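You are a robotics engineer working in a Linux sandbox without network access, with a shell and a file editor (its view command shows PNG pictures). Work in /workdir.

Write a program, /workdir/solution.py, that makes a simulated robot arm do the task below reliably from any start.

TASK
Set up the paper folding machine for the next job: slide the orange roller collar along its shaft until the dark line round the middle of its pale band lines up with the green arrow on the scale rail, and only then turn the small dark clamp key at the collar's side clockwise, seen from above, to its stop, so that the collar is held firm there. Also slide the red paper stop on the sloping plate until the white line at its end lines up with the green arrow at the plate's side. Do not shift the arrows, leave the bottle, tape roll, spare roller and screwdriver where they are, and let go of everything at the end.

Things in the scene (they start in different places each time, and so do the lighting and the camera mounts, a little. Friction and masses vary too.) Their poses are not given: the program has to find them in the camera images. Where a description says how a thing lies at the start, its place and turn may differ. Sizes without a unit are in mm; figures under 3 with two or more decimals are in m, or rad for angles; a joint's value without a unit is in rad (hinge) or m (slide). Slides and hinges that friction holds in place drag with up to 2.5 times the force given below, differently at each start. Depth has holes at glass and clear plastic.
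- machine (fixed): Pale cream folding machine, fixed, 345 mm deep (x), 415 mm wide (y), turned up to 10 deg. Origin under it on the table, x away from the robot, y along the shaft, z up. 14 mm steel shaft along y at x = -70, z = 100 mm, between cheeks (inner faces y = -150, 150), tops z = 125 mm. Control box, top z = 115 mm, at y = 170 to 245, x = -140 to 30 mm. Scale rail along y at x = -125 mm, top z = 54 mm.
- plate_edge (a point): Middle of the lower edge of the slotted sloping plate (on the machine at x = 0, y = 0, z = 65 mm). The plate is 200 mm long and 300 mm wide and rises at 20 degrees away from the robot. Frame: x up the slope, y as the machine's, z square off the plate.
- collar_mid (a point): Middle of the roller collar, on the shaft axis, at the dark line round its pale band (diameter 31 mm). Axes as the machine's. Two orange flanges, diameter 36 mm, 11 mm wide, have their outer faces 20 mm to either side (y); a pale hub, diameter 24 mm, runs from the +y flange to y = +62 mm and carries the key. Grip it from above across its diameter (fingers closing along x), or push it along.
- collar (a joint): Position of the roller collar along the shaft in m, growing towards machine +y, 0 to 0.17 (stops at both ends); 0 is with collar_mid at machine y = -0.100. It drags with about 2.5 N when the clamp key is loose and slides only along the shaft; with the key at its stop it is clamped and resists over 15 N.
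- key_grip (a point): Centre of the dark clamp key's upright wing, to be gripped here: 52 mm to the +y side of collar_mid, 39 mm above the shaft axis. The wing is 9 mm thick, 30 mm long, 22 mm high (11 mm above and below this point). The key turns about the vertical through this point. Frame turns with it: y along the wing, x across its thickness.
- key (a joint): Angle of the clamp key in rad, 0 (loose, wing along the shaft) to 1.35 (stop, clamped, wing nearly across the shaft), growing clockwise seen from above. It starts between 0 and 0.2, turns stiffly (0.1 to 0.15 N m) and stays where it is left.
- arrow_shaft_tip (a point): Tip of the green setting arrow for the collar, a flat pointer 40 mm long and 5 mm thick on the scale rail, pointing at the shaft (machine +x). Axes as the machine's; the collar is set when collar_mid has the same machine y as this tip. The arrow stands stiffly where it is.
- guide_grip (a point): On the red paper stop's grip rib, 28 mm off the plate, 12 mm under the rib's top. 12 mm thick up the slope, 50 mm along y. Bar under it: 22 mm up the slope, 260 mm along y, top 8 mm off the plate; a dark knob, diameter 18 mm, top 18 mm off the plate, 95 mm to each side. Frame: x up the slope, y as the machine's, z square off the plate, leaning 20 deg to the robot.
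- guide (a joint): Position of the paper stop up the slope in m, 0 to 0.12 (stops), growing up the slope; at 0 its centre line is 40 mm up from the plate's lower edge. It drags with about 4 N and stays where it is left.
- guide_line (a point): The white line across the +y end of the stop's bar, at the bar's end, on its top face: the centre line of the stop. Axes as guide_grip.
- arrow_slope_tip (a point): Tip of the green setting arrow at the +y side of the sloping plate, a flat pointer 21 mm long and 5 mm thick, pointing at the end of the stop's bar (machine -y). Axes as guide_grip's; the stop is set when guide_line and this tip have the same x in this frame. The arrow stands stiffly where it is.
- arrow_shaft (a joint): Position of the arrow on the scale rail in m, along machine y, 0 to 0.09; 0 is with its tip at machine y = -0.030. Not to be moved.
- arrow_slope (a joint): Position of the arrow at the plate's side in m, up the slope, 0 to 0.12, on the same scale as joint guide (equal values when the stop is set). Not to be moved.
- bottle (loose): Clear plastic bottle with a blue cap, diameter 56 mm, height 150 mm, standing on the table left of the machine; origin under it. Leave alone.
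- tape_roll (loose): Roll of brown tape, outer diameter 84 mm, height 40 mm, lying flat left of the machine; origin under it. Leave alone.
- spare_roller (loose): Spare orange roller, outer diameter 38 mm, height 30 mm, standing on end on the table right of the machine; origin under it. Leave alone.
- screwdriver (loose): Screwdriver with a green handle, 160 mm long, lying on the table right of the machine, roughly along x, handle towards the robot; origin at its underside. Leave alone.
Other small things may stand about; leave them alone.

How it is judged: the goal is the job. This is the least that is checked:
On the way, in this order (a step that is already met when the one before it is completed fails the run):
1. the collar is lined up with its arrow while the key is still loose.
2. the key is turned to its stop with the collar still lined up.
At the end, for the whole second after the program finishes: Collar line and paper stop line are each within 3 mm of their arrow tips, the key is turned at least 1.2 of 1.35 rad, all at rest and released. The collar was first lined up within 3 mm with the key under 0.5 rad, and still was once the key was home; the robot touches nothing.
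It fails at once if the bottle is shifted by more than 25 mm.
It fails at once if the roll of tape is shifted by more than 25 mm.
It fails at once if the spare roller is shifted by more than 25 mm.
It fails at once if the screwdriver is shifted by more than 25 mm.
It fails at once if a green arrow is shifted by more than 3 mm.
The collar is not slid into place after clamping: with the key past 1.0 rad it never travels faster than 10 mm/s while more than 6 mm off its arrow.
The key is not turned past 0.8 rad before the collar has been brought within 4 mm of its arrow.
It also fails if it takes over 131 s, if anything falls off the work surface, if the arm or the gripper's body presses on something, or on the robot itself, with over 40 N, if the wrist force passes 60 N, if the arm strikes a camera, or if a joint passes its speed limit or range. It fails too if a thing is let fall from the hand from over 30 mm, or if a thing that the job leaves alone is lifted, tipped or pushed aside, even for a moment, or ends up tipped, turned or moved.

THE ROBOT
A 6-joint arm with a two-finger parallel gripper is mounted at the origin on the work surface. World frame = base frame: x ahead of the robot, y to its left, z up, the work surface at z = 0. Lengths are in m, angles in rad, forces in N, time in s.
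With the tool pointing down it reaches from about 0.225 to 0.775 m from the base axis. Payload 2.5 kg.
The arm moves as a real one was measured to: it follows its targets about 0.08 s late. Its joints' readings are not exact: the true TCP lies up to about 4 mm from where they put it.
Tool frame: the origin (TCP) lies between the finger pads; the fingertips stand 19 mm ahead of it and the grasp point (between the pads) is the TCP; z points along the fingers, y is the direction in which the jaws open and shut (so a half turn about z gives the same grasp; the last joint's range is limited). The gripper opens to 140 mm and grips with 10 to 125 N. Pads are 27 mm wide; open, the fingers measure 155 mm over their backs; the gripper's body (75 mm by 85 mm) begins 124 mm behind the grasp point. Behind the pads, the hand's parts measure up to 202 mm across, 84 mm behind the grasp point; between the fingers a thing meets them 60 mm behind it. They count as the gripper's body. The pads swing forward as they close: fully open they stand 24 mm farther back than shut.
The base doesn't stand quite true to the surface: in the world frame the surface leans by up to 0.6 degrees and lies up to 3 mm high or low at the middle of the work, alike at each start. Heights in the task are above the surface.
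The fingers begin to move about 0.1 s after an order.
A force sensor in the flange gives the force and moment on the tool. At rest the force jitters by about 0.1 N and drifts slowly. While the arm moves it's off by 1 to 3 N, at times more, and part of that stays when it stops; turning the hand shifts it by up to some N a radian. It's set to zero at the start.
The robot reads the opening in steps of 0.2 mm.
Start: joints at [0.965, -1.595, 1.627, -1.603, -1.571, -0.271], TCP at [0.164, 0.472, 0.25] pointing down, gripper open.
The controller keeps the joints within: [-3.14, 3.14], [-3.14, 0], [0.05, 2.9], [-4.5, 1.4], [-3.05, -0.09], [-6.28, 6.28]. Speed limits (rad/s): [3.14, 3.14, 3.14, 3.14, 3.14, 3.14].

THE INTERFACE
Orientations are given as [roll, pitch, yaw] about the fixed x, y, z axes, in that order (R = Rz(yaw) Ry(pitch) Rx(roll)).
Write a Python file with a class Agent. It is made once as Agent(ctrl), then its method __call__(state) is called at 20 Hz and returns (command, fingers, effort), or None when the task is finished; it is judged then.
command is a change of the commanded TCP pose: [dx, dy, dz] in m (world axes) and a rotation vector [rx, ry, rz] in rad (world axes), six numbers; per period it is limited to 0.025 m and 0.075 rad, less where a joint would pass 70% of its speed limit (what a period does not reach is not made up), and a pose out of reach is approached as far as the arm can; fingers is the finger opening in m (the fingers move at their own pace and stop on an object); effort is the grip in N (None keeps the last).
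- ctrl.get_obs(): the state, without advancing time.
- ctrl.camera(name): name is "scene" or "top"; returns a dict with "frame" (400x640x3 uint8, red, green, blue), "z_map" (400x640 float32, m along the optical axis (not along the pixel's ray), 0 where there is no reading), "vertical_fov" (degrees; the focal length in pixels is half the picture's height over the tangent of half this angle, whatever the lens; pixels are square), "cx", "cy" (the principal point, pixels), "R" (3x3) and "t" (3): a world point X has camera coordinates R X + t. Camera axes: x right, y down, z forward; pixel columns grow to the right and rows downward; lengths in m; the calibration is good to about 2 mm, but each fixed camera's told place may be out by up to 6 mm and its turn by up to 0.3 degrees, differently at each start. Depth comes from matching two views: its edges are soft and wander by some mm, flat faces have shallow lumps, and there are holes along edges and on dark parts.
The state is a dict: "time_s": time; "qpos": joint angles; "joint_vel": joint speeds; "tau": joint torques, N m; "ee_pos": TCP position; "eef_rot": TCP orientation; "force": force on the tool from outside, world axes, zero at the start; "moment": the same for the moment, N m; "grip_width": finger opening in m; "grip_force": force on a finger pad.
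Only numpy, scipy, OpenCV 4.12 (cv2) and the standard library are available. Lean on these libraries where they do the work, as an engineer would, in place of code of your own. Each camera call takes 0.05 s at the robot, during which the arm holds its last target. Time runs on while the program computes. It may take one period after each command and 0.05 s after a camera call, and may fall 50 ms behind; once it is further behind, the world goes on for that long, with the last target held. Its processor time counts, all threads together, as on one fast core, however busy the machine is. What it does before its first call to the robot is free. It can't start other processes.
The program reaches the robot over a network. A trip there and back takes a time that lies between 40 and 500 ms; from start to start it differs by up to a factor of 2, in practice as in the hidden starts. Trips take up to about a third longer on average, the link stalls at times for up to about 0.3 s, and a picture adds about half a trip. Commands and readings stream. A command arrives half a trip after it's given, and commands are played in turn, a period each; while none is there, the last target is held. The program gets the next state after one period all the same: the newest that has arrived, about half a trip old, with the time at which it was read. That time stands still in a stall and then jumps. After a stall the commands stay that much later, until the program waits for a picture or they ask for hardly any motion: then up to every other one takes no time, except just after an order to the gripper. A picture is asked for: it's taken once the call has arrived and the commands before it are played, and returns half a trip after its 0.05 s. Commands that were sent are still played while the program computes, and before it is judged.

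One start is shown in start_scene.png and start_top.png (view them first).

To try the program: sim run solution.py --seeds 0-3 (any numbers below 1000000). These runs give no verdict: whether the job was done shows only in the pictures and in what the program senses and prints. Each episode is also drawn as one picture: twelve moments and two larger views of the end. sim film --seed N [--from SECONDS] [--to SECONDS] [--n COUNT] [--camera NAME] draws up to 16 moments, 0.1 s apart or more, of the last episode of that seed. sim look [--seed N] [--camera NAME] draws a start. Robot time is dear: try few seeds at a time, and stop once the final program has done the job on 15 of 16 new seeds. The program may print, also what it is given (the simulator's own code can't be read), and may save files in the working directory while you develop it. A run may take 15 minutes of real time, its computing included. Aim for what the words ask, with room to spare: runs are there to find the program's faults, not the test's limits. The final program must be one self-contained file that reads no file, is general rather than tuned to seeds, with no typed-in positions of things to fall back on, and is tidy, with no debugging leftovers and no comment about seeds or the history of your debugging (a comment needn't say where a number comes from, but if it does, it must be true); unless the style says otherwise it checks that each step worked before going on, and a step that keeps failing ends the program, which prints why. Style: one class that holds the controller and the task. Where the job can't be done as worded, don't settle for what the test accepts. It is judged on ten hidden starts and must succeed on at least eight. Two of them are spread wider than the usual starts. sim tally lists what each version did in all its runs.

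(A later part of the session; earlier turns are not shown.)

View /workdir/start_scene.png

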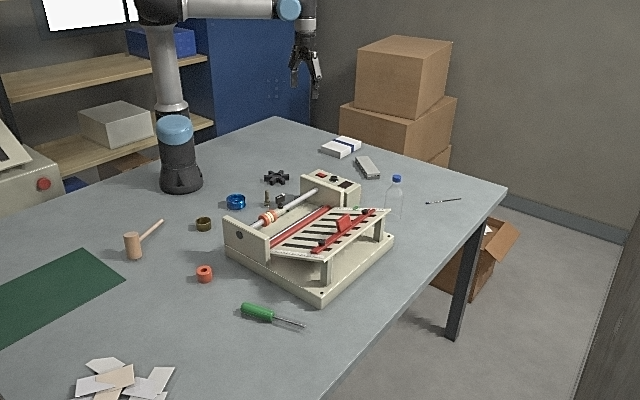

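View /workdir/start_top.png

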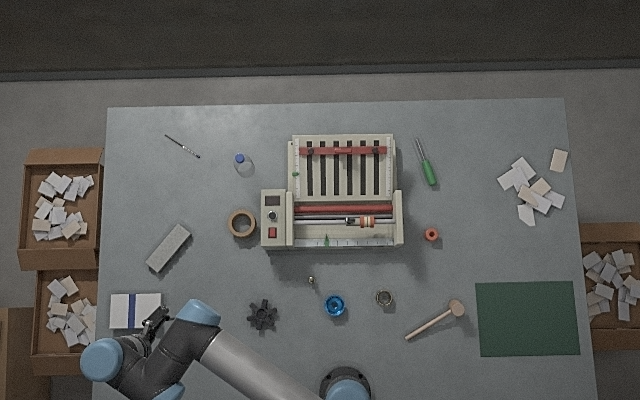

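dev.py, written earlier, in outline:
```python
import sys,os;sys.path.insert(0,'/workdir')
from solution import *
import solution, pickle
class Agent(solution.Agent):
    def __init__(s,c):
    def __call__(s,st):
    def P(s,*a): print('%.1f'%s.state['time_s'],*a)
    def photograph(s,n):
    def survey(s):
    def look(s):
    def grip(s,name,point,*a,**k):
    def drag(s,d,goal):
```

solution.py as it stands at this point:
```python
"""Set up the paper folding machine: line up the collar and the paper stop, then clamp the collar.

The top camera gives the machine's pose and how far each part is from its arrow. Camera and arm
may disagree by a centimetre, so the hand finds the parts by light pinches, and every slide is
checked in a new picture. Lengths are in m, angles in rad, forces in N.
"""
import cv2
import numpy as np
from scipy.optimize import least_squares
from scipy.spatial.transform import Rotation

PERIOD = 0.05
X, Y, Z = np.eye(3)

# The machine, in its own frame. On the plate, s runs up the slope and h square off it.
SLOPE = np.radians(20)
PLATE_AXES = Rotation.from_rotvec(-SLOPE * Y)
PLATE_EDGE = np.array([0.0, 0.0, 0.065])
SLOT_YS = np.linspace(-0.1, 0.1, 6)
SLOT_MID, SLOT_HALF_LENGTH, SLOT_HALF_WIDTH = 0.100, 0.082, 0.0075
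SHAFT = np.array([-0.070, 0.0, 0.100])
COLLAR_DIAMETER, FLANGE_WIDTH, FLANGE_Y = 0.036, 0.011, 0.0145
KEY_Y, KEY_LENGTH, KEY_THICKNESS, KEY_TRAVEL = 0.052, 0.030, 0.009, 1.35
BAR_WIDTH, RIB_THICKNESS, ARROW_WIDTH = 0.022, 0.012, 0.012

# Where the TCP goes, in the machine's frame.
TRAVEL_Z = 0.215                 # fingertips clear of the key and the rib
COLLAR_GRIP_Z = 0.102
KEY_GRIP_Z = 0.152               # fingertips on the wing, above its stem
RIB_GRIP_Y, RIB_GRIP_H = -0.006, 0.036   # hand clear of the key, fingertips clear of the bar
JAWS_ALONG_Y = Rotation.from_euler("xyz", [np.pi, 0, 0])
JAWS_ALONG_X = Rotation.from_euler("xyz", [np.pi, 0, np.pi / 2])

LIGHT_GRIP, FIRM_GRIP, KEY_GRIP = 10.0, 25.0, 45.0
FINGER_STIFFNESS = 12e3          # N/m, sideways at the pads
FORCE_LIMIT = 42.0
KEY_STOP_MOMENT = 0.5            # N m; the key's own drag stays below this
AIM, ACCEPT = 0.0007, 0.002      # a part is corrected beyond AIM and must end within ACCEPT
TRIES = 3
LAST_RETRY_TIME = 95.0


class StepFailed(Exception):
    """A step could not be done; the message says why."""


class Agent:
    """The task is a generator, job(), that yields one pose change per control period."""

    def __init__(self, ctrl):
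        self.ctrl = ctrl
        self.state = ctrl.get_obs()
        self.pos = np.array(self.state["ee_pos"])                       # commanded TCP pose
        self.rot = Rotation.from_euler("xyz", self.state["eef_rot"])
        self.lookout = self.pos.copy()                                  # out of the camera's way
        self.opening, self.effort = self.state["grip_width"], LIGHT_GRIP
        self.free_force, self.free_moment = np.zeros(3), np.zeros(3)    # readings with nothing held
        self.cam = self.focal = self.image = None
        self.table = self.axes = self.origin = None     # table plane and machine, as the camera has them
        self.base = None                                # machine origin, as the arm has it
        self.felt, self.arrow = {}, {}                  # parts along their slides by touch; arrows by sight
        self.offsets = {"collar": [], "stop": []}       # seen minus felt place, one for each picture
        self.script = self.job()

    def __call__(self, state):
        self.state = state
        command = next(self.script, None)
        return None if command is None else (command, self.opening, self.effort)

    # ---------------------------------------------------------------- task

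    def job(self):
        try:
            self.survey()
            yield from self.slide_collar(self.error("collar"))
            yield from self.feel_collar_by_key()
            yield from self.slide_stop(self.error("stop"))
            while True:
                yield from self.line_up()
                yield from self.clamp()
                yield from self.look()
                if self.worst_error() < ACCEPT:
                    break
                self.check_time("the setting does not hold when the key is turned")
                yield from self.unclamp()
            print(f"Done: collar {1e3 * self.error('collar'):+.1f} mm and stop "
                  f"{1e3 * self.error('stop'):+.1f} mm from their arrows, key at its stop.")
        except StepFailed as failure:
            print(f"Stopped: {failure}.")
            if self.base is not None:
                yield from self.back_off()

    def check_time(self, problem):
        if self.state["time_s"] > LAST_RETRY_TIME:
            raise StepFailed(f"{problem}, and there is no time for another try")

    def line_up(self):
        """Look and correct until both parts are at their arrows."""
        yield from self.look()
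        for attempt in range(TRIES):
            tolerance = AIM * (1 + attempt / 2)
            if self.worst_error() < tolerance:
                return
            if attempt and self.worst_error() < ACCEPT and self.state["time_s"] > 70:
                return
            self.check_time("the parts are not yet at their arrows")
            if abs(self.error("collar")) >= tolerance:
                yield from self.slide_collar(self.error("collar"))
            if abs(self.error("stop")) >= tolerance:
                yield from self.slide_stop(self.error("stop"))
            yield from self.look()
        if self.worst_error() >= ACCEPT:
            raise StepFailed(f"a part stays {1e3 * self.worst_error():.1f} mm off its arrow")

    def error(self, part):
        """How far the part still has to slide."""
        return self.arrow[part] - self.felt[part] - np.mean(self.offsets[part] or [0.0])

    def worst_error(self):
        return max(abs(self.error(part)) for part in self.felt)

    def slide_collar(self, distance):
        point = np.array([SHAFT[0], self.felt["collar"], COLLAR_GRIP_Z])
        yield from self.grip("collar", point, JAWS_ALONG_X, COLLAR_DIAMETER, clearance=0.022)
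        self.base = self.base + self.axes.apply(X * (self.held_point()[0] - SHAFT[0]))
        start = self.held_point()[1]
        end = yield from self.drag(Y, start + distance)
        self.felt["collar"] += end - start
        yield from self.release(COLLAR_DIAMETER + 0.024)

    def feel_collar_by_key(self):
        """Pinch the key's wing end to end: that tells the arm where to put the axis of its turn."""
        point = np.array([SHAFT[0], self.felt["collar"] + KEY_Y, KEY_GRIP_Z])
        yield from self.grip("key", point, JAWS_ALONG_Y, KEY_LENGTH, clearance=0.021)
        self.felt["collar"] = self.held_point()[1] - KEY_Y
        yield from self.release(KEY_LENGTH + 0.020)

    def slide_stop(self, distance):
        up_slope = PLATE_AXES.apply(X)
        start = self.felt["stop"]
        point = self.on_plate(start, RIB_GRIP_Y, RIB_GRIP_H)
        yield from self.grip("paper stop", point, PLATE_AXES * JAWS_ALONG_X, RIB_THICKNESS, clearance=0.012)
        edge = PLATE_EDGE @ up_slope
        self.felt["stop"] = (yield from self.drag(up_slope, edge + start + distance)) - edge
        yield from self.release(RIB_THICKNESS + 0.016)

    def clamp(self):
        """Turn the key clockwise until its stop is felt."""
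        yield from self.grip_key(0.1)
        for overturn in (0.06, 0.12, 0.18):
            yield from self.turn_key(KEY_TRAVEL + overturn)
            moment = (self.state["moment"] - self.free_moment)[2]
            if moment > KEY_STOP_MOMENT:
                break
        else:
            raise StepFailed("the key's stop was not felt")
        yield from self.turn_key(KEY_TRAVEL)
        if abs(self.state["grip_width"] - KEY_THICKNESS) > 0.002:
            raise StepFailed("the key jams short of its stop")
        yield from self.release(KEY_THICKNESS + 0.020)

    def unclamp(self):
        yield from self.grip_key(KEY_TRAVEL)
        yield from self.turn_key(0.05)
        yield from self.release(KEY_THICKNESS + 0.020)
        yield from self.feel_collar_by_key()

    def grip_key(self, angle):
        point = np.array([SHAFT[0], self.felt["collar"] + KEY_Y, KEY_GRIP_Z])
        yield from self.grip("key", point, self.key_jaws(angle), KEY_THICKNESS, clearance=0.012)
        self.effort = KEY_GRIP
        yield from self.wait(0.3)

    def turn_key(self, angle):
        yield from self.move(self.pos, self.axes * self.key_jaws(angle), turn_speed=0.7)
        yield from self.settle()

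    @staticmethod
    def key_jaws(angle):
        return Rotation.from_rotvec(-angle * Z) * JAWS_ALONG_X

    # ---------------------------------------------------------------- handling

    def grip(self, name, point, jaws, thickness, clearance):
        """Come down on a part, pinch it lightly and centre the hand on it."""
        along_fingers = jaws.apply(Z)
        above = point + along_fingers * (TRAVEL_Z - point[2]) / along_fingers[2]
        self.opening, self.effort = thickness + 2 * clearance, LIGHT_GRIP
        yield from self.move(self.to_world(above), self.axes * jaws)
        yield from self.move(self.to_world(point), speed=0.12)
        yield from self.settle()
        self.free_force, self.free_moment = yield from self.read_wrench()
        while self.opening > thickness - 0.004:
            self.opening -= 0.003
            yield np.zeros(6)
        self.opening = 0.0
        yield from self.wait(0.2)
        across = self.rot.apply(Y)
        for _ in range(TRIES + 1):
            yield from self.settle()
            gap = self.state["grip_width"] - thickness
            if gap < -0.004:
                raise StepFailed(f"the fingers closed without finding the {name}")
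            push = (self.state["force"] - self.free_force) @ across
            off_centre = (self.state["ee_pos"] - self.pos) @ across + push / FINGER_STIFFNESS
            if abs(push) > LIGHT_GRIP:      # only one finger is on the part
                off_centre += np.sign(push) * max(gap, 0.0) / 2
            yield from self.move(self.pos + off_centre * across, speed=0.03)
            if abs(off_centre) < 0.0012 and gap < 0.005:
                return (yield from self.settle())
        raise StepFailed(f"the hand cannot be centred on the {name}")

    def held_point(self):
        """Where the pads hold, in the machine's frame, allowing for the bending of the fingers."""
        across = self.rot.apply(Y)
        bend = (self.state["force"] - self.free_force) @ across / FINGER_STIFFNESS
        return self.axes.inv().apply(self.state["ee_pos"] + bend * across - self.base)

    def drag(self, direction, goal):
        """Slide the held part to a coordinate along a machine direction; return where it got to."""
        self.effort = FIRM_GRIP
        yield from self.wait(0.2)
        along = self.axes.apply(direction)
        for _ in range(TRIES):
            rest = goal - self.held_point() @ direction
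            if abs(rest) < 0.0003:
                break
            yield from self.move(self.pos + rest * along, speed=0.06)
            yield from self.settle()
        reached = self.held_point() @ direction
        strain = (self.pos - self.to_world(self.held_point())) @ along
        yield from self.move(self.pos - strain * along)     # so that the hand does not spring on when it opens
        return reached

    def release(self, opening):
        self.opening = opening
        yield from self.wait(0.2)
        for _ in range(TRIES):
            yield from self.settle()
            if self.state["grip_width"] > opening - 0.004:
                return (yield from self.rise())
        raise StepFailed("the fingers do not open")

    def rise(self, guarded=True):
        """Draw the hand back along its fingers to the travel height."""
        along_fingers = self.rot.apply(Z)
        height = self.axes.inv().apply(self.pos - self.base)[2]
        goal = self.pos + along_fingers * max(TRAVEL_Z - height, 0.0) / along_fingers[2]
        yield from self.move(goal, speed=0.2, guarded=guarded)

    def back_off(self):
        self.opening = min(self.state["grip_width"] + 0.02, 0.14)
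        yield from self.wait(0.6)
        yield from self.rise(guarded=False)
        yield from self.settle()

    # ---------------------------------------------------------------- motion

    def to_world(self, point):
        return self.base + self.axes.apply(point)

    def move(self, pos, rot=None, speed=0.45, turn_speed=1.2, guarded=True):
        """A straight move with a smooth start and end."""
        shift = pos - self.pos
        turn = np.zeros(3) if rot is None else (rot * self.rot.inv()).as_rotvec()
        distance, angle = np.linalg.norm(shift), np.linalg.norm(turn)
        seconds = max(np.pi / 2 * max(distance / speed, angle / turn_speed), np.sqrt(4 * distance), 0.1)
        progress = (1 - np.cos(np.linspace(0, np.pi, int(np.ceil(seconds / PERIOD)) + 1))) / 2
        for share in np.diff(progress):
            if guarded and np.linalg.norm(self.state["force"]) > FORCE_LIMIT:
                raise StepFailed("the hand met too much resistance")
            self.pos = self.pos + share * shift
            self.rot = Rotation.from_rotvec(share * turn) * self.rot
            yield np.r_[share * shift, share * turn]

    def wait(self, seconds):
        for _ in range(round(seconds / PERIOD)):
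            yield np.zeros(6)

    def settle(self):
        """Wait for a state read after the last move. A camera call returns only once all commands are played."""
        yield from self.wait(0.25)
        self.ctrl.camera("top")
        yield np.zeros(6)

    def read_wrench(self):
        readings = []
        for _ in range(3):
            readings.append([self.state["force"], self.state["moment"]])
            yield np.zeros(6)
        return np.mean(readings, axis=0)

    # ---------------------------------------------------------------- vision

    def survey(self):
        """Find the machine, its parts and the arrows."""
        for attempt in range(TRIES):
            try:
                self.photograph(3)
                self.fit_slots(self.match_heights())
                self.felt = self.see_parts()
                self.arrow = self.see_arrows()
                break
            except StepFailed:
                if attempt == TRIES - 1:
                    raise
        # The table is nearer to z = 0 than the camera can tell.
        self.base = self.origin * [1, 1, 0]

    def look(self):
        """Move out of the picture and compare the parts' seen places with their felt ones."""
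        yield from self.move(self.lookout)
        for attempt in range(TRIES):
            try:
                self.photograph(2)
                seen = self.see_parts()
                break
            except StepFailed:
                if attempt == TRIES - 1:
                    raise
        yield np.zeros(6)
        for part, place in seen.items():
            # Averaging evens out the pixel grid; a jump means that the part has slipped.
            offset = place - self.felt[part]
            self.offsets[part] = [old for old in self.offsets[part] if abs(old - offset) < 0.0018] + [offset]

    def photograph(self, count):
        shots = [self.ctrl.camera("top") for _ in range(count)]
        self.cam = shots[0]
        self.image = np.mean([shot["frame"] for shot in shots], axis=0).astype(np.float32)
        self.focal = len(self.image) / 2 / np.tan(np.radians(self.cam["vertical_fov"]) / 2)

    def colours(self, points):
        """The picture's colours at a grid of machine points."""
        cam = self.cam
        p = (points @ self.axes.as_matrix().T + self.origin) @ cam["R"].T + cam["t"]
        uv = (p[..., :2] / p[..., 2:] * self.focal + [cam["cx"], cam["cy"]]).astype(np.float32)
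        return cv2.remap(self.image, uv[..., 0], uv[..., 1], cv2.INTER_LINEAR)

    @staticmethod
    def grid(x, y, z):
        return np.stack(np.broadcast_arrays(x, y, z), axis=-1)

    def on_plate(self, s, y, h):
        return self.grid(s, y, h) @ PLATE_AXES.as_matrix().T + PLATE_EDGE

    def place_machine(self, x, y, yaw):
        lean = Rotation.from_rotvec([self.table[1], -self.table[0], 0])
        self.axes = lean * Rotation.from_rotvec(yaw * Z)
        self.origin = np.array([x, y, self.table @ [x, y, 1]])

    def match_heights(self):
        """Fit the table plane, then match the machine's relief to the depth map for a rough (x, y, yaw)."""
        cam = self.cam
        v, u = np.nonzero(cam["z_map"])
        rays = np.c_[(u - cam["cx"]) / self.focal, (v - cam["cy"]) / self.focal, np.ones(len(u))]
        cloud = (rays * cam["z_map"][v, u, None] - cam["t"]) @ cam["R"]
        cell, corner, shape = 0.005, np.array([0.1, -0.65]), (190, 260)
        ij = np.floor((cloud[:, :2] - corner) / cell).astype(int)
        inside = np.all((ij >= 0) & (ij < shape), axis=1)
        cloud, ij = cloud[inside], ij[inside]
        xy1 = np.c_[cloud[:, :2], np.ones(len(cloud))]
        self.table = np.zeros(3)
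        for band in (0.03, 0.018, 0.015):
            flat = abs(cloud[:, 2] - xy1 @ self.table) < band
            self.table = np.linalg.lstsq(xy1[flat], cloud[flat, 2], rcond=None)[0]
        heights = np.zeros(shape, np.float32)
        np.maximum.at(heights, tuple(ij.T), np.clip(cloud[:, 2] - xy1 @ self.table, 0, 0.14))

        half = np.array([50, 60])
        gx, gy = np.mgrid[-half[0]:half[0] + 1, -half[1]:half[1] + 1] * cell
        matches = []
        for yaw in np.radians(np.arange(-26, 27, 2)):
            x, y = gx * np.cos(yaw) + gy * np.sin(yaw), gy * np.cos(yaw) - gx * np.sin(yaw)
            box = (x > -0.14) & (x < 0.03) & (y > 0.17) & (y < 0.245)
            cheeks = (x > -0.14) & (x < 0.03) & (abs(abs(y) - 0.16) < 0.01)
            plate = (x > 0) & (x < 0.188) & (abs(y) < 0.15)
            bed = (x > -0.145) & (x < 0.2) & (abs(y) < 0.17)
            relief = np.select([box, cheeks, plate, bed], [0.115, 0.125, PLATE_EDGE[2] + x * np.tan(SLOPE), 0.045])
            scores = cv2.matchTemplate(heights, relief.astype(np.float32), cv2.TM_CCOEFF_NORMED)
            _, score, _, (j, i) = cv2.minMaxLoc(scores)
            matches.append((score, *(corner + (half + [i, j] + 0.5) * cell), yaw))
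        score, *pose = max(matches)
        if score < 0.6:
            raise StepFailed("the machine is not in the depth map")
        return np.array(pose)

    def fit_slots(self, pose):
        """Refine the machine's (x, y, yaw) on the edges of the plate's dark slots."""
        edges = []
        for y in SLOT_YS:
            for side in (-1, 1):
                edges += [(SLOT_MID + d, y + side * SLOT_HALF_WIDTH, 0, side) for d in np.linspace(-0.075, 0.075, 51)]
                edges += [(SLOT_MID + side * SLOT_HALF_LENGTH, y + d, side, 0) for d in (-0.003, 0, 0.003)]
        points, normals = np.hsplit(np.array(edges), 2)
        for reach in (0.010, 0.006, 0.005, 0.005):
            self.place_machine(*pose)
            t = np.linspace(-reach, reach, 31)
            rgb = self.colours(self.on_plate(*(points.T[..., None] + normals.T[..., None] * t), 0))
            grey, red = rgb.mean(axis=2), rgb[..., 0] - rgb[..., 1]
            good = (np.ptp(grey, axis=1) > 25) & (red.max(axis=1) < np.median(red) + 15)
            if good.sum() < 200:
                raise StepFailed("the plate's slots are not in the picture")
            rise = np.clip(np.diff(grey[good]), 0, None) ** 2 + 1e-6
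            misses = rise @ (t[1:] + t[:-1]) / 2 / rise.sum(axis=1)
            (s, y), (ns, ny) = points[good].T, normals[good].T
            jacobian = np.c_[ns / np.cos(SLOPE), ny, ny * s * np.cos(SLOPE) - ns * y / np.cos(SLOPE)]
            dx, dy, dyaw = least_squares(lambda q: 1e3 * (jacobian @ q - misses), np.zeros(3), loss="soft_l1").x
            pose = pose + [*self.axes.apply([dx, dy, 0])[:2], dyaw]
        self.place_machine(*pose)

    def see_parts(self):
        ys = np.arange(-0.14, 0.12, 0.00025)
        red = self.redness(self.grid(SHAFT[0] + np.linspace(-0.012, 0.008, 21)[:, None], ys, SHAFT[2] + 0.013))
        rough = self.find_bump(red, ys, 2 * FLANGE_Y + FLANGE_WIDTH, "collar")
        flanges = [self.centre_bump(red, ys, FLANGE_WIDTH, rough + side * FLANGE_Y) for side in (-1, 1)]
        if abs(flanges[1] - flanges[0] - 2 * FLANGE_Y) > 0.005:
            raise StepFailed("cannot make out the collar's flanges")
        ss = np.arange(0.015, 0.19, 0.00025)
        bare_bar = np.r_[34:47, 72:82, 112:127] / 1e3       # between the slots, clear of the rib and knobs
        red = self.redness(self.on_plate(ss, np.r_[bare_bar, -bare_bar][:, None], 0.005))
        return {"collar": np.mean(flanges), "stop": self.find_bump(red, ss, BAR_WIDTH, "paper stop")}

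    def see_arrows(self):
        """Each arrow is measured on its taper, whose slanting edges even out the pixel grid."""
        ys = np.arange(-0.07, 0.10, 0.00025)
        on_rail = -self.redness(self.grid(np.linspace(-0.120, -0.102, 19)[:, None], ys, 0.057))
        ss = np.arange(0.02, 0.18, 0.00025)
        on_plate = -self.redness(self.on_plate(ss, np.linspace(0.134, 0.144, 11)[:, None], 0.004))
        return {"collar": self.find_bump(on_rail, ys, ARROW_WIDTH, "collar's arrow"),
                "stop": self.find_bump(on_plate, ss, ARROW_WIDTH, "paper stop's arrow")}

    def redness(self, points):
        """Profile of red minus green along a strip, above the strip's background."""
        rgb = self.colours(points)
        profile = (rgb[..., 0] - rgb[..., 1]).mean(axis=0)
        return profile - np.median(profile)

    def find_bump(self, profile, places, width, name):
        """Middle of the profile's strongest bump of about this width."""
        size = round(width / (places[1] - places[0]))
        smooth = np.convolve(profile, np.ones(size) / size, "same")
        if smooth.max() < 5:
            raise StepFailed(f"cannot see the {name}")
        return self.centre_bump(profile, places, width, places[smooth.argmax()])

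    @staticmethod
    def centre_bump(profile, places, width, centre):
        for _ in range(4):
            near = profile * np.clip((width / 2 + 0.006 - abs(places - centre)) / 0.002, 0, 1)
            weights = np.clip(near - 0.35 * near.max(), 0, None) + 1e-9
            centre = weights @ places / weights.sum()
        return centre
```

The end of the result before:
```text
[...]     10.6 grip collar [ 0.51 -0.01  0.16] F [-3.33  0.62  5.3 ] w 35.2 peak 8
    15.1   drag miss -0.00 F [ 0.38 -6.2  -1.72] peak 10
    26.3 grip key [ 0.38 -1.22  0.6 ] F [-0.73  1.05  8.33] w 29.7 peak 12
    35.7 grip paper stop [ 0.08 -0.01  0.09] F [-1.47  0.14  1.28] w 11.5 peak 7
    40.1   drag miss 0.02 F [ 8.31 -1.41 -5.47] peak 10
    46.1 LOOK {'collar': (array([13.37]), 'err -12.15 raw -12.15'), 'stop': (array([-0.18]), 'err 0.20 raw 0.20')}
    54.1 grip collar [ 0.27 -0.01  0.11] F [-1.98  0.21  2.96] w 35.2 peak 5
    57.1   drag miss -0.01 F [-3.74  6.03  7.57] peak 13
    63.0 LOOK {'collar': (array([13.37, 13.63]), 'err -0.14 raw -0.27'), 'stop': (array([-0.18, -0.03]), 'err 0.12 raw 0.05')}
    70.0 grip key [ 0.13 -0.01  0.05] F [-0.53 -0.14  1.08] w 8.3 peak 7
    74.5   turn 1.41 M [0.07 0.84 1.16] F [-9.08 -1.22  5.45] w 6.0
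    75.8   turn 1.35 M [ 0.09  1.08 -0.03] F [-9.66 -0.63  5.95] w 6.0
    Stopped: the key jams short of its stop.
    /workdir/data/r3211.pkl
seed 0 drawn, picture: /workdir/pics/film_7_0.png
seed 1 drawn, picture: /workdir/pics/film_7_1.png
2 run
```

```bash
cd /workdir; cat > pk.py <<'E'
import pickle,numpy as np,sys
from scipy.spatial.transform import Rotation as R
np.set_printoptions(precision=2,suppress=True,linewidth=200)
for f in sys.argv[1:]:
  d=pickle.load(open(f,'rb'));ax=d['axes'];L=d['log']
  k=[i for i,l in enumerate(L) if l[0]=='key'][0]
  F0=L[k-8][1]['force'];M0=L[k-8][1]['moment']
  for tag,st,pos,op,rot in L[k:k+110:4]:
    y=np.pi/2-(ax.inv()*R.from_euler('xyz',st['eef_rot'])).as_euler('xyz')[2]
    print('%.2f ang %.3f'%(st['time_s'],y),'err',ax.inv().apply(st['ee_pos']-pos)*1000,'F',ax.inv().apply(st['force']-F0),'Mz %.2f'%(st['moment']-M0)[2],'w %.1f gf %.1f'%(st['grip_width']*1000,st['grip_force']))
  print()
E
python3 pk.py data/r3212.pkl data/r3211.pkl
```

View /workdir/pics/film_7_0.png

```text
63.71 ang 0.100 err [ 0.08 -0.01  0.19] F [-1.05  0.54  3.16] Mz 0.01 w 6.0 gf 50.1
63.90 ang 0.100 err [0.05 0.   0.18] F [-0.59  0.45  2.73] Mz 0.01 w 6.0 gf 50.1
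64.12 ang 0.101 err [ 0.05 -0.    0.19] F [-0.67  0.36  2.99] Mz 0.08 w 6.0 gf 50.0
64.31 ang 0.119 err [ 0.06 -0.    0.19] F [-0.72 -0.47  3.34] Mz 0.20 w 6.0 gf 50.0
64.52 ang 0.168 err [ 0.05 -0.    0.18] F [-0.28  0.45  3.09] Mz 0.18 w 6.0 gf 50.0
64.72 ang 0.243 err [0.05 0.01 0.19] F [1.09 0.76 2.79] Mz 0.20 w 6.0 gf 50.0
64.91 ang 0.336 err [0.04 0.   0.19] F [1.2  0.33 2.39] Mz 0.20 w 6.0 gf 50.1
65.11 ang 0.451 err [0.02 0.01 0.18] F [ 2.38 -0.27  2.65] Mz 0.18 w 6.0 gf 50.1
65.29 ang 0.569 err [0.01 0.01 0.19] F [ 3.38 -0.14  3.52] Mz 0.18 w 6.0 gf 50.1
65.53 ang 0.729 err [-0.    0.02  0.2 ] F [ 4.35 -1.17  3.98] Mz 0.19 w 6.0 gf 50.1
65.57 ang 0.758 err [-0.01  0.02  0.21] F [ 3.67 -1.17  4.61] Mz 0.19 w 6.0 gf 50.1
65.90 ang 0.969 err [-0.02  0.03  0.24] F [ 5.11 -2.58  4.43] Mz 0.18 w 6.0 gf 50.2
66.12 ang 1.070 err [-0.02  0.03  0.25] F [ 5.27 -2.83  4.68] Mz 0.19 w 6.0 gf 50.3
66.32 ang 1.184 err [-0.02  0.04  0.27] F [ 4.73 -3.33  5.65] Mz 0.20 w 6.0 gf 50.3
66.50 ang 1.271 err [-0.03  0.05  0.29] F [ 5.64 -3.99  5.38] Mz 0.17 w 6.0 gf 50.3
66.71 ang 1.347 err [-0.02  0.05  0.3 ] F [ 6.02 -5.02  6.53] Mz 0.18 w 6.0 gf 50.4
67.44 ang 1.409 err [0.05 0.09 0.31] F [ 7.12 -4.99  5.51] Mz 1.25 w 6.0 gf 54.7
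67.64 ang 1.409 err [0.05 0.09 0.32] F [ 6.65 -5.23  5.44] Mz 1.25 w 6.0 gf 54.7
67.84 ang 1.401 err [0.04 0.09 0.31] F [ 7.   -4.9   5.65] Mz 1.10 w 6.0 gf 53.0
68.57 ang 1.350 err [-0.04  0.06  0.29] F [ 5.16 -4.37  6.32] Mz 0.06 w 6.0 gf 50.3
68.74 ang 1.350 err [-0.03  0.06  0.29] F [ 5.15 -4.25  6.12] Mz 0.07 w 6.0 gf 50.3
68.97 ang 1.350 err [-0.01  0.01  0.02] F [ 8.2  -5.42 -0.37] Mz 0.01 w 25.8 gf 0.0
69.17 ang 1.350 err [ -0.01   0.   -10.88] F [ 8.3  -5.67 -0.39] Mz 0.02 w 26.0 gf 0.0
69.33 ang 1.350 err [ -0.    -0.01 -44.59] F [ 8.46 -5.49 -0.44] Mz 0.01 w 26.0 gf 0.0
69.57 ang 1.350 err [ -0.25   0.05 -53.24] F [ 8.34 -5.6  -2.08] Mz 0.01 w 26.0 gf 0.0
69.76 ang 1.350 err [  0.08  -0.03 -22.  ] F [ 9.   -5.82  0.33] Mz 0.01 w 26.0 gf 0.0

70.36 ang 0.100 err [-0.    0.01  0.05] F [-1.54 -0.21  0.89] Mz -0.01 w 8.3 gf 11.3
70.49 ang 0.100 err [-0.    0.01  0.05] F [-1.59 -0.03  1.08] Mz -0.00 w 8.3 gf 11.3
70.74 ang 0.100 err [0.03 0.01 0.19] F [-2.79  0.29  3.53] Mz -0.00 w 6.0 gf 50.2
70.93 ang 0.101 err [0.03 0.01 0.19] F [-2.62  0.25  3.43] Mz 0.06 w 6.0 gf 50.2
71.17 ang 0.115 err [0.03 0.01 0.19] F [-2.58 -0.7   3.44] Mz 0.04 w 6.0 gf 50.2
71.35 ang 0.154 err [0.03 0.01 0.19] F [-3.17 -0.32  3.39] Mz 0.05 w 6.0 gf 50.1
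71.56 ang 0.225 err [0.02 0.01 0.19] F [-2.73 -0.07  3.43] Mz 0.05 w 6.0 gf 50.1
71.77 ang 0.322 err [0.02 0.02 0.2 ] F [-3.23 -1.11  4.4 ] Mz 0.05 w 6.0 gf 50.1
71.95 ang 0.426 err [0.01 0.02 0.19] F [-3.45 -0.47  3.83] Mz 0.07 w 6.0 gf 50.1
72.15 ang 0.553 err [0.   0.03 0.19] F [-5.26 -1.65  4.15] Mz 0.07 w 6.0 gf 50.1
72.34 ang 0.683 err [0.   0.04 0.21] F [-5.49 -2.22  3.65] Mz 0.08 w 6.0 gf 50.2
72.53 ang 0.816 err [-0.01  0.04  0.21] F [-7.15 -1.31  5.08] Mz 0.10 w 6.0 gf 50.2
72.75 ang 0.964 err [0.   0.04 0.25] F [-7.6  -0.98  5.28] Mz 0.11 w 6.0 gf 50.3
72.92 ang 1.075 err [-0.    0.05  0.27] F [-8.78 -1.43  5.29] Mz 0.11 w 6.0 gf 50.3
73.09 ang 1.171 err [-0.    0.05  0.29] F [-9.83 -1.19  5.96] Mz 0.12 w 6.0 gf 50.3
73.36 ang 1.295 err [0.01 0.05 0.31] F [-10.27  -1.06   5.37] Mz 0.13 w 6.0 gf 50.4
74.47 ang 1.409 err [0.05 0.12 0.33] F [-10.15  -1.12   5.48] Mz 1.09 w 6.0 gf 54.4
74.70 ang 1.409 err [0.05 0.12 0.32] F [-10.34  -1.2    5.36] Mz 1.09 w 6.0 gf 54.4
74.91 ang 1.409 err [0.05 0.12 0.32] F [-10.11  -1.04   5.6 ] Mz 1.09 w 6.0 gf 54.4
75.94 ang 1.350 err [-0.02  0.06  0.3 ] F [-10.6   -0.77   6.16] Mz -0.10 w 6.0 gf 50.4
76.14 ang 1.350 err [-0.01  0.07  0.3 ] F [-10.86  -0.66   5.9 ] Mz -0.10 w 6.0 gf 50.4
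76.35 ang 1.350 err [-0.02  0.07  0.3 ] F [-10.88  -0.73   5.75] Mz -0.10 w 6.0 gf 50.4
76.54 ang 1.350 err [ -0.01   0.   -10.85] F [-7.11 -1.82 -0.23] Mz -0.04 w 25.5 gf 0.0
76.76 ang 1.350 err [  0.    -0.   -44.59] F [-7.11 -1.5  -0.07] Mz -0.05 w 26.0 gf 0.0
76.92 ang 1.350 err [  0.  -0. -63.] F [-7.09 -1.53 -0.12] Mz -0.04 w 26.0 gf 0.0
77.13 ang 1.350 err [ -0.23   0.02 -59.78] F [-7.18 -2.16 -1.22] Mz -0.06 w 26.0 gf 0.0
```

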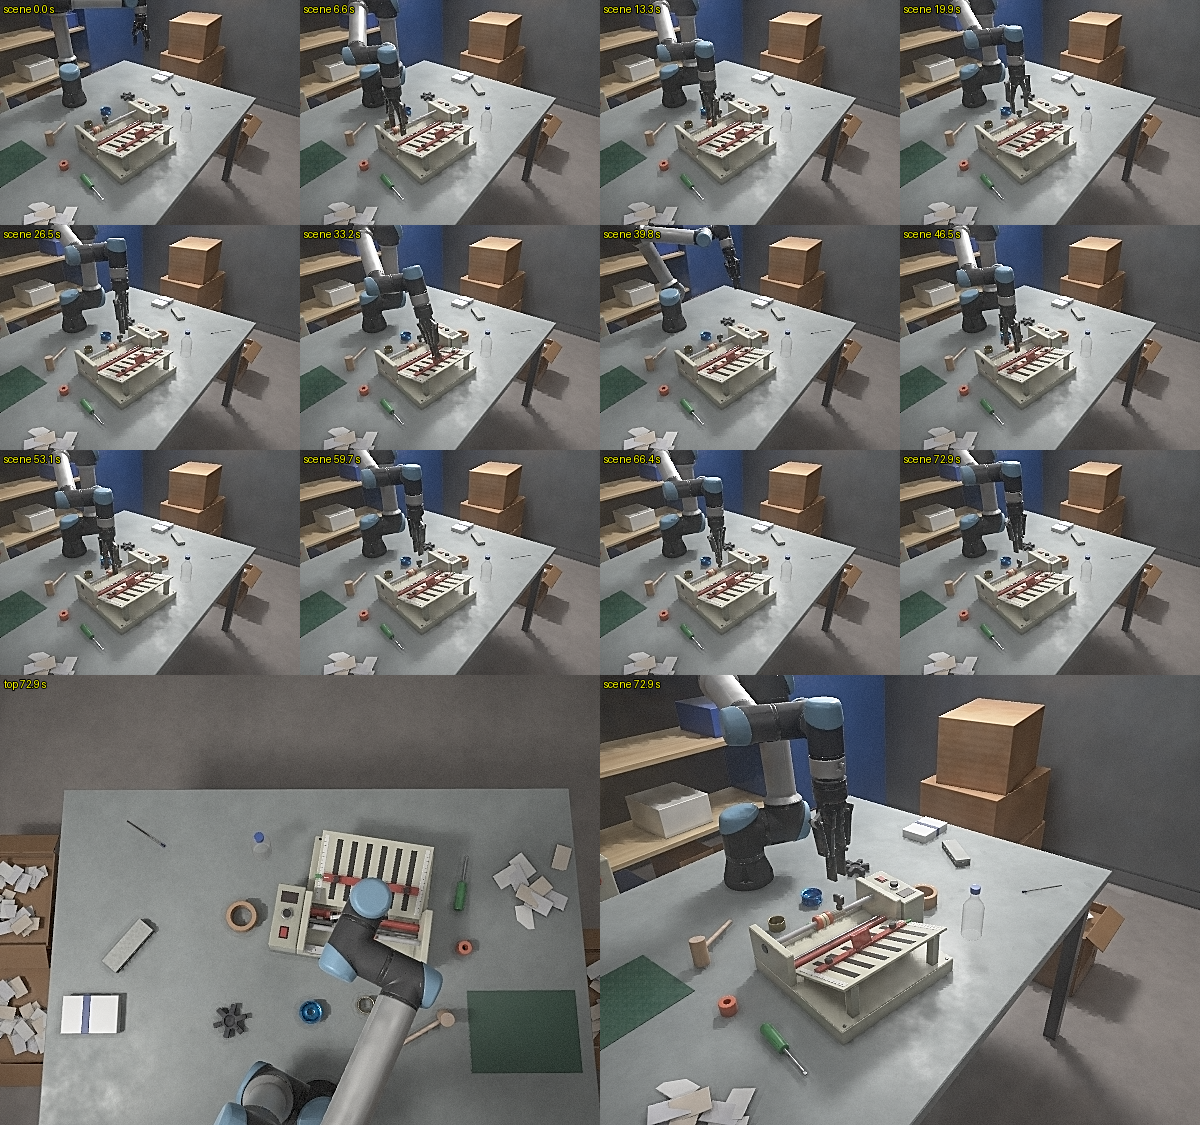

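```bash
cd /workdir; python3 - <<'E'
s=open('solution.py').read()
def rep(a,b):
    global s
    assert s.count(a)==1,a
    s=s.replace(a,b)
rep('''        for overturn in (0.06, 0.12, 0.18):
            yield from self.turn_key(KEY_TRAVEL + overturn)
            moment = (self.state["moment"] - self.free_moment)[2]
            if moment > KEY_STOP_MOMENT:
                break
        else:
            raise StepFailed("the key's stop was not felt")
        yield from self.turn_key(KEY_TRAVEL)
        if abs(self.state["grip_width"] - KEY_THICKNESS) > 0.002:
            raise StepFailed("the key jams short of its stop")
        yield from self.release(KEY_THICKNESS + 0.020)
''','''        for overturn in (0.05, 0.09, 0.13):
            yield from self.turn_key(KEY_TRAVEL + overturn)
            moment = (self.state["moment"] - self.free_moment)[2]
            if moment > KEY_JAM_MOMENT or self.state["grip_width"] > KEY_THICKNESS:
                raise StepFailed("the key jams short of its stop")
            if moment > KEY_STOP_MOMENT:
                return (yield from self.release(KEY_THICKNESS + 0.020))
        raise StepFailed("the key's stop was not felt")
''')
rep('''KEY_STOP_MOMENT = 0.5            # N m; the key's own drag stays below this
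''','''KEY_STOP_MOMENT = 0.55           # N m; the key's own drag stays below this
KEY_JAM_MOMENT = 2.2             # N m; the fingers are then twisted by about 0.1 rad
''')
rep("FORCE_LIMIT = 42.0","FORCE_LIMIT = 45.0")
rep('np.linalg.norm(self.state["force"]) > FORCE_LIMIT','np.linalg.norm(self.state["force"] - self.free_force) > FORCE_LIMIT')
rep("COLLAR_DIAMETER, clearance=0.022","COLLAR_DIAMETER, clearance=0.024")
rep("KEY_LENGTH, clearance=0.021","KEY_LENGTH, clearance=0.026")
rep('''            yield from self.move(self.pos + off_centre * across, speed=0.03)
            if abs(off_centre) < 0.0012 and gap < 0.005:
                return (yield from self.settle())
''','''            if abs(off_centre) < 0.0005 and gap < 0.005:
                return
            yield from self.move(self.pos + off_centre * across, speed=0.03)
''')
rep("for _ in range(TRIES + 1):","for _ in range(2 * TRIES):")
rep('''        yield from self.wait(0.2)
        for _ in range(TRIES):
            yield from self.settle()
            if self.state''','''        for _ in self.wait(3.0):
            yield np.zeros(6)
            if self.state''')
rep("for _ in self.wait(3.0):","for _ in range(round(3.0 / PERIOD)):")
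open('solution.py','w').write(s)
E
cat > fin.py <<'E'
# rectified last pictures, with the measured arrow line drawn at the margins
import sys;sys.path.insert(0,'/workdir')
import solution as S,pickle,numpy as np,cv2
tiles=[]
for f in sys.argv[1:]:
    d=pickle.load(open(f,'rb'));a=S.Agent.__new__(S.Agent)
    a.cam,a.image,_=d['pics'][-1];a.axes=d['axes'];a.origin=d['origin'];a.focal=200/np.tan(np.radians(a.cam['vertical_fov'])/2)
    ya,sa=d['arrow']['collar'],d['arrow']['stop']
    x,y=np.mgrid[-45:-145:-.25,75:-25:-.25]/1000
    A=a.colours(a.grid(x,y+ya,np.where(x>-.095,.115,.058)))
    s,y=np.mgrid[25:-25:-.25,165:65:-.25]/1000
    B=a.colours(a.on_plate(s+sa,y,.006))
    for k in(-12,12):
        A[::8,300+k]=(0,0,255);B[100+k,::8]=(0,0,255)
    tiles.append(np.vstack([A,B])[...,::-1].astype(np.uint8))
while len(tiles)%4: tiles.append(tiles[0]*0)
cv2.imwrite('a.png',np.vstack([np.hstack(tiles[i:i+4]) for i in range(0,len(tiles),4)]))
E
sim run dev.py --seeds 2-5 | tee out.txt; python3 fin.py $(grep -o '/workdir/data/r.*pkl' out.txt)
```

View /workdir/a.png

```text
seed 2: ran (71.88 s, 0.06 s of it while the program computed)
  peaks (forces smoothed over 0.04 s; joint_speed as a share of its limit): {'wrist_N': 25.18, 'joint_speed': 0.49}
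  printed:
    0.0 origin [ 549.28 -103.6    -0.28] [ 0.26 -0.12 -7.94] {'collar': np.float64(-80.6), 'stop': np.float64(147.0)} {'collar': np.float64(21.3), 'stop': np.float64(62.6)}
    11.0 grip collar [-10.95  -0.14   0.36] F [-2.52 -0.18  7.  ] w 35.2 peak 26
    14.9   drag miss 0.29 F [-0.71 -2.33  5.64] peak 12
    23.3 grip key [ 0.11 -0.55  0.23] F [-0.68  0.01  4.1 ] w 29.9 peak 6
    32.1 grip paper stop [-0.74 -0.   -0.23] F [-2.55  0.27  1.32] w 11.5 peak 17
    36.4   drag miss -0.05 F [10.12 -0.17 -3.15] peak 11
    41.5 LOOK {'collar': (array([4.15]), 'err -3.30 raw -3.30'), 'stop': (array([0.44]), 'err -0.49 raw -0.49')}
    49.2 grip collar [ 0.3  -0.01  0.12] F [-2.16  0.29  3.5 ] w 35.2 peak 4
    50.5   drag miss -0.22 F [-3.59  2.61  7.09] peak 9
    55.3 LOOK {'collar': (array([4.15, 4.16]), 'err -0.22 raw -0.23'), 'stop': (array([0.44, 0.43]), 'err -0.48 raw -0.48')}
    60.9 grip key [0.45 0.09 0.08] F [ 2.42  0.76 -0.63] w 8.5 peak 3
    65.0   turn 1.40 M [-0.02 -0.72  1.08] F [ 0.6  -1.86  2.43] w 6.0
    69.3 LOOK {'collar': (array([4.15, 4.16, 4.1 ]), 'err -0.21 raw -0.18'), 'stop': (array([0.44, 0.43, 0.41]), 'err -0.48 raw -0.46')}
    Done: collar -0.2 mm and stop -0.5 mm from their arrows, key at its stop.
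    /workdir/data/r7493.pkl
seed 3: ran (84.56 s, 0.05 s of it while the program computed)
  peaks (forces smoothed over 0.04 s; joint_speed as a share of its limit): {'wrist_N': 24.22, 'joint_speed': 0.44}
  printed:
    0.0 origin [587.51   1.26  -2.57] [0.06 0.1  1.32] {'collar': np.float64(-95.8), 'stop': np.float64(131.5)} {'collar': np.float64(56.9), 'stop': np.float64(85.3)}
    11.0 grip collar [-3.58  0.    0.26] F [-2.28  0.53  5.32] w 35.2 peak 24
    17.3   drag miss -0.00 F [-8.65 -5.01 15.14] peak 18
    26.1 grip key [0.1  0.6  0.27] F [-1.7  -0.48  3.66] w 29.4 peak 5
    35.3 grip paper stop [-0.92 -0.   -0.35] F [-2.42  0.23  0.81] w 11.5 peak 13
    38.8   drag miss 0.03 F [11.68 -2.18 -5.79] peak 13
    43.9 LOOK {'collar': (array([-2.5]), 'err 1.89 raw 1.89'), 'stop': (array([0.99]), 'err -0.96 raw -0.96')}
    50.4 grip collar [-0.32  0.    0.05] F [-2.29  0.02  2.95] w 35.2 peak 4
    52.9   drag miss 0.01 F [-3.79 -3.58  4.24] peak 7
    59.2 grip paper stop [-0.33 -0.   -0.09] F [-3.32  0.04  1.71] w 11.5 peak 6
    62.6   drag miss -0.01 F [10.02 -0.73 -3.37] peak 14
    67.8 LOOK {'collar': (array([-2.5 , -2.82]), 'err 0.17 raw 0.33'), 'stop': (array([0.99, 0.87]), 'err 0.05 raw 0.11')}
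    73.3 grip key [ 0.09 -0.04  0.05] F [ 0.2  -0.47  0.15] w 8.5 peak 3
    77.5   turn 1.40 M [-0.57 -0.2   0.99] F [ 0.96 -3.48  2.71] w 6.2
    81.8 LOOK {'collar': (array([-2.5 , -2.82, -2.81]), 'err 0.22 raw 0.32'), 'stop': (array([0.99, 0.87, 0.89]), 'err 0.06 raw 0.09')}
    Done: collar +0.2 mm and stop +0.1 mm from their arrows, key at its stop.
    /workdir/data/r7495.pkl
seed 4: ran (74.86 s, 0.05 s of it while the program computed)
  peaks (forces smoothed over 0.04 s; joint_speed as a share of its limit): {'wrist_N': 23.43, 'joint_speed': 0.43}
  printed:
    0.0 origin [546.86 -32.03  -3.42] [ 0.17  0.25 -8.45] {'collar': np.float64(-66.5), 'stop': np.float64(124.5)} {'collar': np.float64(55.5), 'stop': np.float64(70.0)}
    10.7 grip collar [ 3.25 -0.08  0.49] F [-0.06  0.53  6.76] w 35.2 peak 26
    16.1   drag miss 0.01 F [-3.94 -3.95 12.94] peak 14
    24.8 grip key [ 0.05 -0.61  0.14] F [-0.54 -0.09  2.31] w 29.7 peak 8
    33.8 grip paper stop [-0.79 -0.01 -0.32] F [-2.22 -0.   -0.1 ] w 11.5 peak 10
    37.4   drag miss -0.00 F [11.25 -0.81 -7.16] peak 15
    42.5 LOOK {'collar': (array([0.96]), 'err -0.35 raw -0.35'), 'stop': (array([0.72]), 'err -0.73 raw -0.73')}
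    49.8 grip paper stop [-0.32 -0.08 -0.11] F [ 3.76 -0.65 -1.86] w 11.5 peak 15
    53.3   drag miss -0.01 F [ 9.79 -0.68 -3.86] peak 11
    58.3 LOOK {'collar': (array([0.96, 0.95]), 'err -0.34 raw -0.34'), 'stop': (array([0.72, 0.83]), 'err -0.06 raw -0.12')}
    63.7 grip key [-0.2   0.02  0.03] F [-1.39 -0.03  1.54] w 8.3 peak 4
    67.9   turn 1.40 M [-0.03  0.61  1.12] F [-2.42  4.05  4.66] w 6.0
    72.2 LOOK {'collar': (array([0.96, 0.95, 0.95]), 'err -0.34 raw -0.34'), 'stop': (array([0.72, 0.83, 0.83]), 'err -0.08 raw -0.11')}
    Done: collar -0.3 mm and stop -0.1 mm from their arrows, key at its stop.
    /workdir/data/r7494.pkl
seed 5: ran (64.59 s)
  peaks (forces smoothed over 0.04 s; joint_speed as a share of its limit): {'wrist_N': 12.48, 'joint_speed': 0.42}
  printed:
    0.0 origin [543.62 126.78  -1.42] [ 0.18  0.18 -4.48] {'collar': np.float64(-72.3), 'stop': np.float64(121.7)} {'collar': np.float64(2.0), 'stop': np.float64(76.9)}
    9.7 grip collar [-1.03 -0.01  0.05] F [-1.52 -0.5   2.65] w 35.2 peak 13
    12.9   drag miss 0.21 F [-5.03 -3.02  7.37] peak 11
    20.4 grip key [ 0.08 -0.45  0.17] F [-0.94 -2.03  3.62] w 29.9 peak 6
    28.2 grip paper stop [-0.28  0.01 -0.07] F [ 1.54  0.02 -0.27] w 11.5 peak 7
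    31.6   drag miss -0.01 F [ 5.55 -0.22 -2.66] peak 5
    36.2 LOOK {'collar': (array([2.86]), 'err -2.20 raw -2.20'), 'stop': (array([0.54]), 'err -0.55 raw -0.55')}
    42.5 grip collar [0.03 0.   0.07] F [-0.15 -0.02  1.31] w 35.2 peak 9
    44.7   drag miss -0.01 F [-0.57  2.74  2.75] peak 9
    49.0 LOOK {'collar': (array([2.86, 2.93]), 'err -0.04 raw -0.08'), 'stop': (array([0.54, 0.57]), 'err -0.56 raw -0.58')}
    54.0 grip key [-0.1  -0.02  0.02] F [-0.8  -0.5   0.87] w 8.5 peak 3
    58.2   turn 1.40 M [-0.17  0.41  1.09] F [ 1.84 -1.18  4.76] w 6.2
    62.0 LOOK {'collar': (array([2.86, 2.93, 2.99]), 'err -0.08 raw -0.14'), 'stop': (array([0.54, 0.57, 0.55]), 'err -0.56 raw -0.56')}
    Done: collar -0.1 mm and stop -0.6 mm from their arrows, key at its stop.
    /workdir/data/r7492.pkl
seed 2 drawn, picture: /workdir/pics/film_11_2.png
seed 3 drawn, picture: /workdir/pics/film_11_3.png
seed 4 drawn, picture: /workdir/pics/film_11_4.png
seed 5 drawn, picture: /workdir/pics/film_11_5.png
4 run
```

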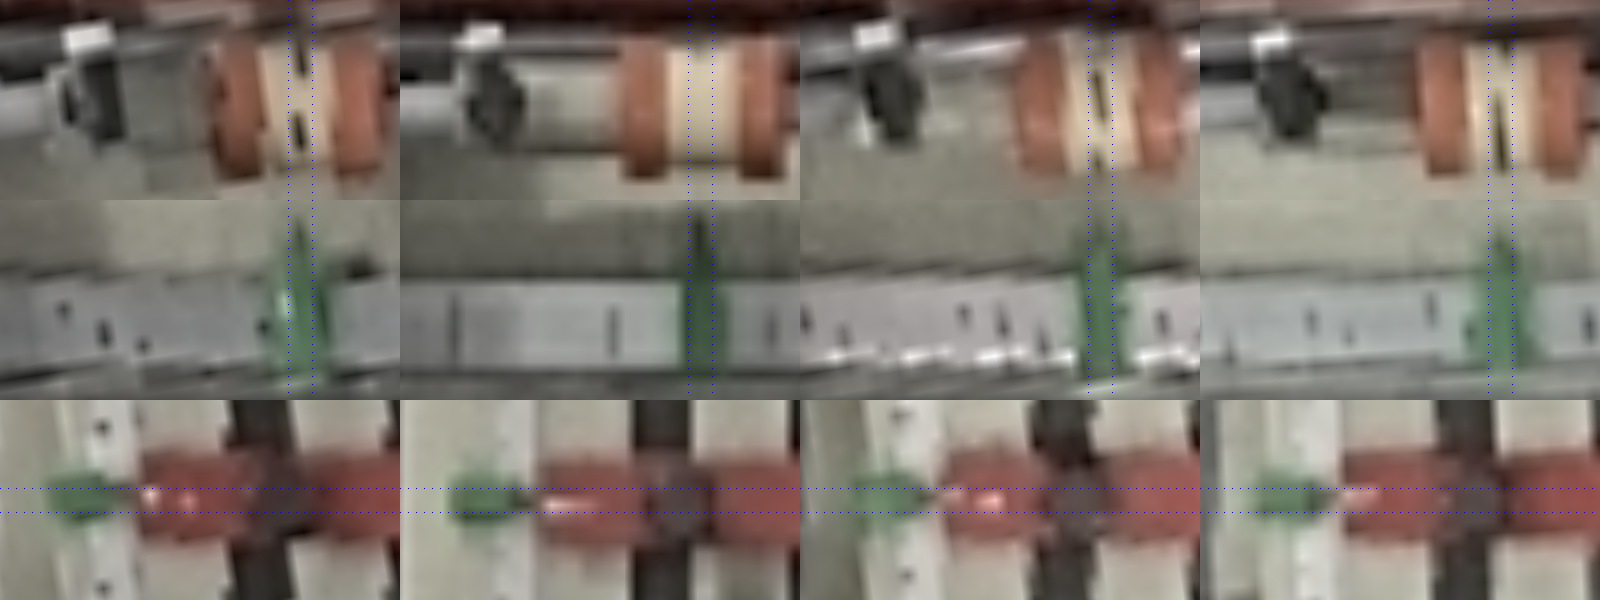

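```bash
cd /workdir; python3 - <<'E'
s=open('solution.py').read()
def rep(a,b):
    global s
    assert s.count(a)==1,a
    s=s.replace(a,b)
rep("LAST_RETRY_TIME = 95.0","TIME_LIMIT = 131.0")
rep('self.check_time("the setting does not hold when the key is turned")','self.need_time(55, "the setting does not hold when the key is turned")')
rep('''    def check_time(self, problem):
        if self.state["time_s"] > LAST_RETRY_TIME:
''','''    def time_left(self):
        return TIME_LIMIT - self.state["time_s"]

    def need_time(self, seconds, problem):
        if self.time_left() < seconds:
''')
rep('''            tolerance = AIM * (1 + attempt / 2)
''','''            tolerance = AIM * (1 + attempt / 2) if self.time_left() > 50 else ACCEPT
''')
rep('''            if attempt and self.worst_error() < ACCEPT and self.state["time_s"] > 70:
                return
            self.check_time("the parts are not yet at their arrows")
''','''            self.need_time(28, "the parts are not yet at their arrows")
''')
open('solution.py','w').write(s)
E
cat > st1.py <<'E'
import sys;sys.path.insert(0,'/workdir')
import dev
class Agent(dev.Agent):
    n=0
    def see_arrows(s): return {'collar':-0.030,'stop':0.041}
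    def clamp(s):
        yield from super().clamp()
        s.n+=1
        if s.n==1: s.arrow['collar']+=0.003
E
cat > st2.py <<'E'
import sys;sys.path.insert(0,'/workdir')
import dev,numpy as np
class Agent(dev.Agent):
    def see_arrows(s): return {'collar':0.060,'stop':0.159}
    def survey(s):
        super().survey(); s.base=s.base+np.array([.012,.002,-.004])
E
sim run st1.py --seeds 5; sim run st2.py --seeds 1
```

```text
seed 5: ran (120.43 s)
  peaks (forces smoothed over 0.04 s; joint_speed as a share of its limit): {'wrist_N': 12.48, 'joint_speed': 0.64}
  printed:
    0.0 origin [543.62 126.78  -1.42] [ 0.18  0.18 -4.48] {'collar': np.float64(-72.3), 'stop': np.float64(121.7)} {'collar': -30.0, 'stop': 41.0}
    9.7 grip collar [-1.03 -0.01  0.05] F [-1.52 -0.5   2.65] w 35.2 peak 13
    12.1   drag miss 0.24 F [-4.09 -2.69  6.38] peak 10
    19.5 grip key [ 0.09 -0.47  0.18] F [-0.8  -2.29  3.33] w 29.9 peak 6
    27.4 grip paper stop [-0.28  0.   -0.07] F [ 1.55  0.25 -0.32] w 11.5 peak 10
    30.6   drag miss -0.20 F [ 6.62 -1.29 -5.07] peak 8
    35.1 LOOK {'collar': (array([2.83]), 'err -2.11 raw -2.11'), 'stop': (array([0.55]), 'err -0.74 raw -0.74')}
    41.4 grip collar [0.04 0.01 0.08] F [-0.25 -0.25  1.59] w 35.2 peak 5
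    43.7   drag miss -0.00 F [-1.24  2.58  3.09] peak 9
    49.8 grip paper stop [-0.4  -0.   -0.13] F [-3.92 -0.89  2.08] w 11.5 peak 14
    53.0   drag miss -0.02 F [ 4.22  0.13 -1.55] peak 8
    57.6 LOOK {'collar': (array([2.83, 2.97]), 'err -0.07 raw -0.14'), 'stop': (array([0.55, 0.75]), 'err -0.12 raw -0.22')}
    62.7 grip key [-0.11 -0.04  0.02] F [-0.79 -0.1   0.67] w 8.5 peak 5
    66.8   turn 1.40 M [-0.12  0.56  1.1 ] F [ 1.86 -0.66  5.43] w 6.0
    70.8 LOOK {'collar': (array([2.83, 2.97, 3.03]), 'err 2.88 raw 2.79'), 'stop': (array([0.55, 0.75, 0.74]), 'err -0.15 raw -0.22')}
    76.0 grip key [-0.02  0.19  0.05] F [-0.77  1.03  0.31] w 8.3 peak 6
    80.1   turn 0.05 M [ 0.3   0.62 -0.  ] F [-4.63  1.01  2.29] w 6.2
    87.2 grip key [0.01 0.2  0.09] F [-0.25  0.99  1.25] w 29.4 peak 5
    91.1 LOOK {'collar': (array([2.83, 2.97, 3.03, 2.74]), 'err 2.73 raw 2.88'), 'stop': (array([0.55, 0.75, 0.74, 0.73]), 'err -0.17 raw -0.20')}
    97.7 grip collar [-0.02  0.    0.07] F [-0.56  0.03  1.55] w 35.2 peak 6
    100.2   drag miss 0.00 F [-1.56 -2.8   4.68] peak 7
    104.8 LOOK {'collar': (array([2.83, 2.97, 3.03, 2.74, 2.62]), 'err 0.06 raw 0.27'), 'stop': (array([0.55, 0.75, 0.74, 0.73, 0.75]), 'err -0.18 raw -0.22')}
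    109.8 grip key [-0.01  0.05  0.04] F [-0.21  0.05  0.53] w 8.5 peak 3
    113.9   turn 1.40 M [-0.51 -0.34  0.94] F [ 4.2  -2.17  4.06] w 6.2
    117.9 LOOK {'collar': (array([2.83, 2.97, 3.03, 2.74, 2.62, 2.68]), 'err 0.08 raw 0.22'), 'stop': (array([0.55, 0.75, 0.74, 0.73, 0.75, 0.73]), 'err -0.18 raw -0.20')}
    Done: collar +0.1 mm and stop -0.2 mm from their arrows, key at its stop.
    /workdir/data/r15783.pkl
seed 5 drawn, picture: /workdir/pics/film_12_5.png
1 run
seed 1: ran (88.71 s)
  peaks (forces smoothed over 0.04 s; joint_speed as a share of its limit): {'wrist_N': 24.86, 'joint_speed': 0.46}
  printed:
    0.0 origin [546.69  82.78  -1.15] [0.53 0.22 8.77] {'collar': np.float64(-64.4), 'stop': np.float64(153.5)} {'collar': 60.0, 'stop': 159.0}
    12.6 grip collar [-11.67  -0.12   0.31] F [-2.96  0.06  7.41] w 35.4 peak 24
    18.7   drag miss 0.00 F [ 3.97 -5.96 -5.17] peak 11
    28.3 grip key [ 0.4  -3.48  0.73] F [-1.55  1.1  10.23] w 29.9 peak 20
    37.1 grip paper stop [0.26 0.   0.21] F [-4.64  0.16  2.83] w 11.5 peak 7
    40.0   drag miss 0.03 F [-8.51  0.28  5.32] peak 11
    45.2 LOOK {'collar': (array([13.65]), 'err -10.17 raw -10.17'), 'stop': (array([-1.12]), 'err 1.16 raw 1.16')}
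    53.3 grip collar [ 0.41 -0.01  0.13] F [-3.3   0.33  4.16] w 35.2 peak 7
    56.2   drag miss -0.00 F [-5.11  6.58  8.15] peak 13
    63.0 grip paper stop [-0.02 -0.    0.03] F [-0.4  -0.02  0.64] w 11.5 peak 4
    65.8   drag miss 0.14 F [-8.92  1.01  4.51] peak 11
    70.9 LOOK {'collar': (array([13.65, 13.89]), 'err -0.12 raw -0.24'), 'stop': (array([-1.12, -0.79]), 'err -0.02 raw -0.19')}
    76.5 grip key [ 0.29 -0.03  0.06] F [ 1.39 -0.25 -0.68] w 8.5 peak 9
    80.9   turn 1.40 M [0.07 0.03 1.07] F [-6.96 -1.14  3.38] w 6.2
    85.5 LOOK {'collar': (array([13.65, 13.89, 13.81]), 'err -0.13 raw -0.16'), 'stop': (array([-1.12, -0.79, -0.78]), 'err -0.08 raw -0.20')}
    Done: collar -0.1 mm and stop -0.1 mm from their arrows, key at its stop.
    /workdir/data/r18289.pkl
seed 1 drawn, picture: /workdir/pics/film_13_1.png
1 run
```

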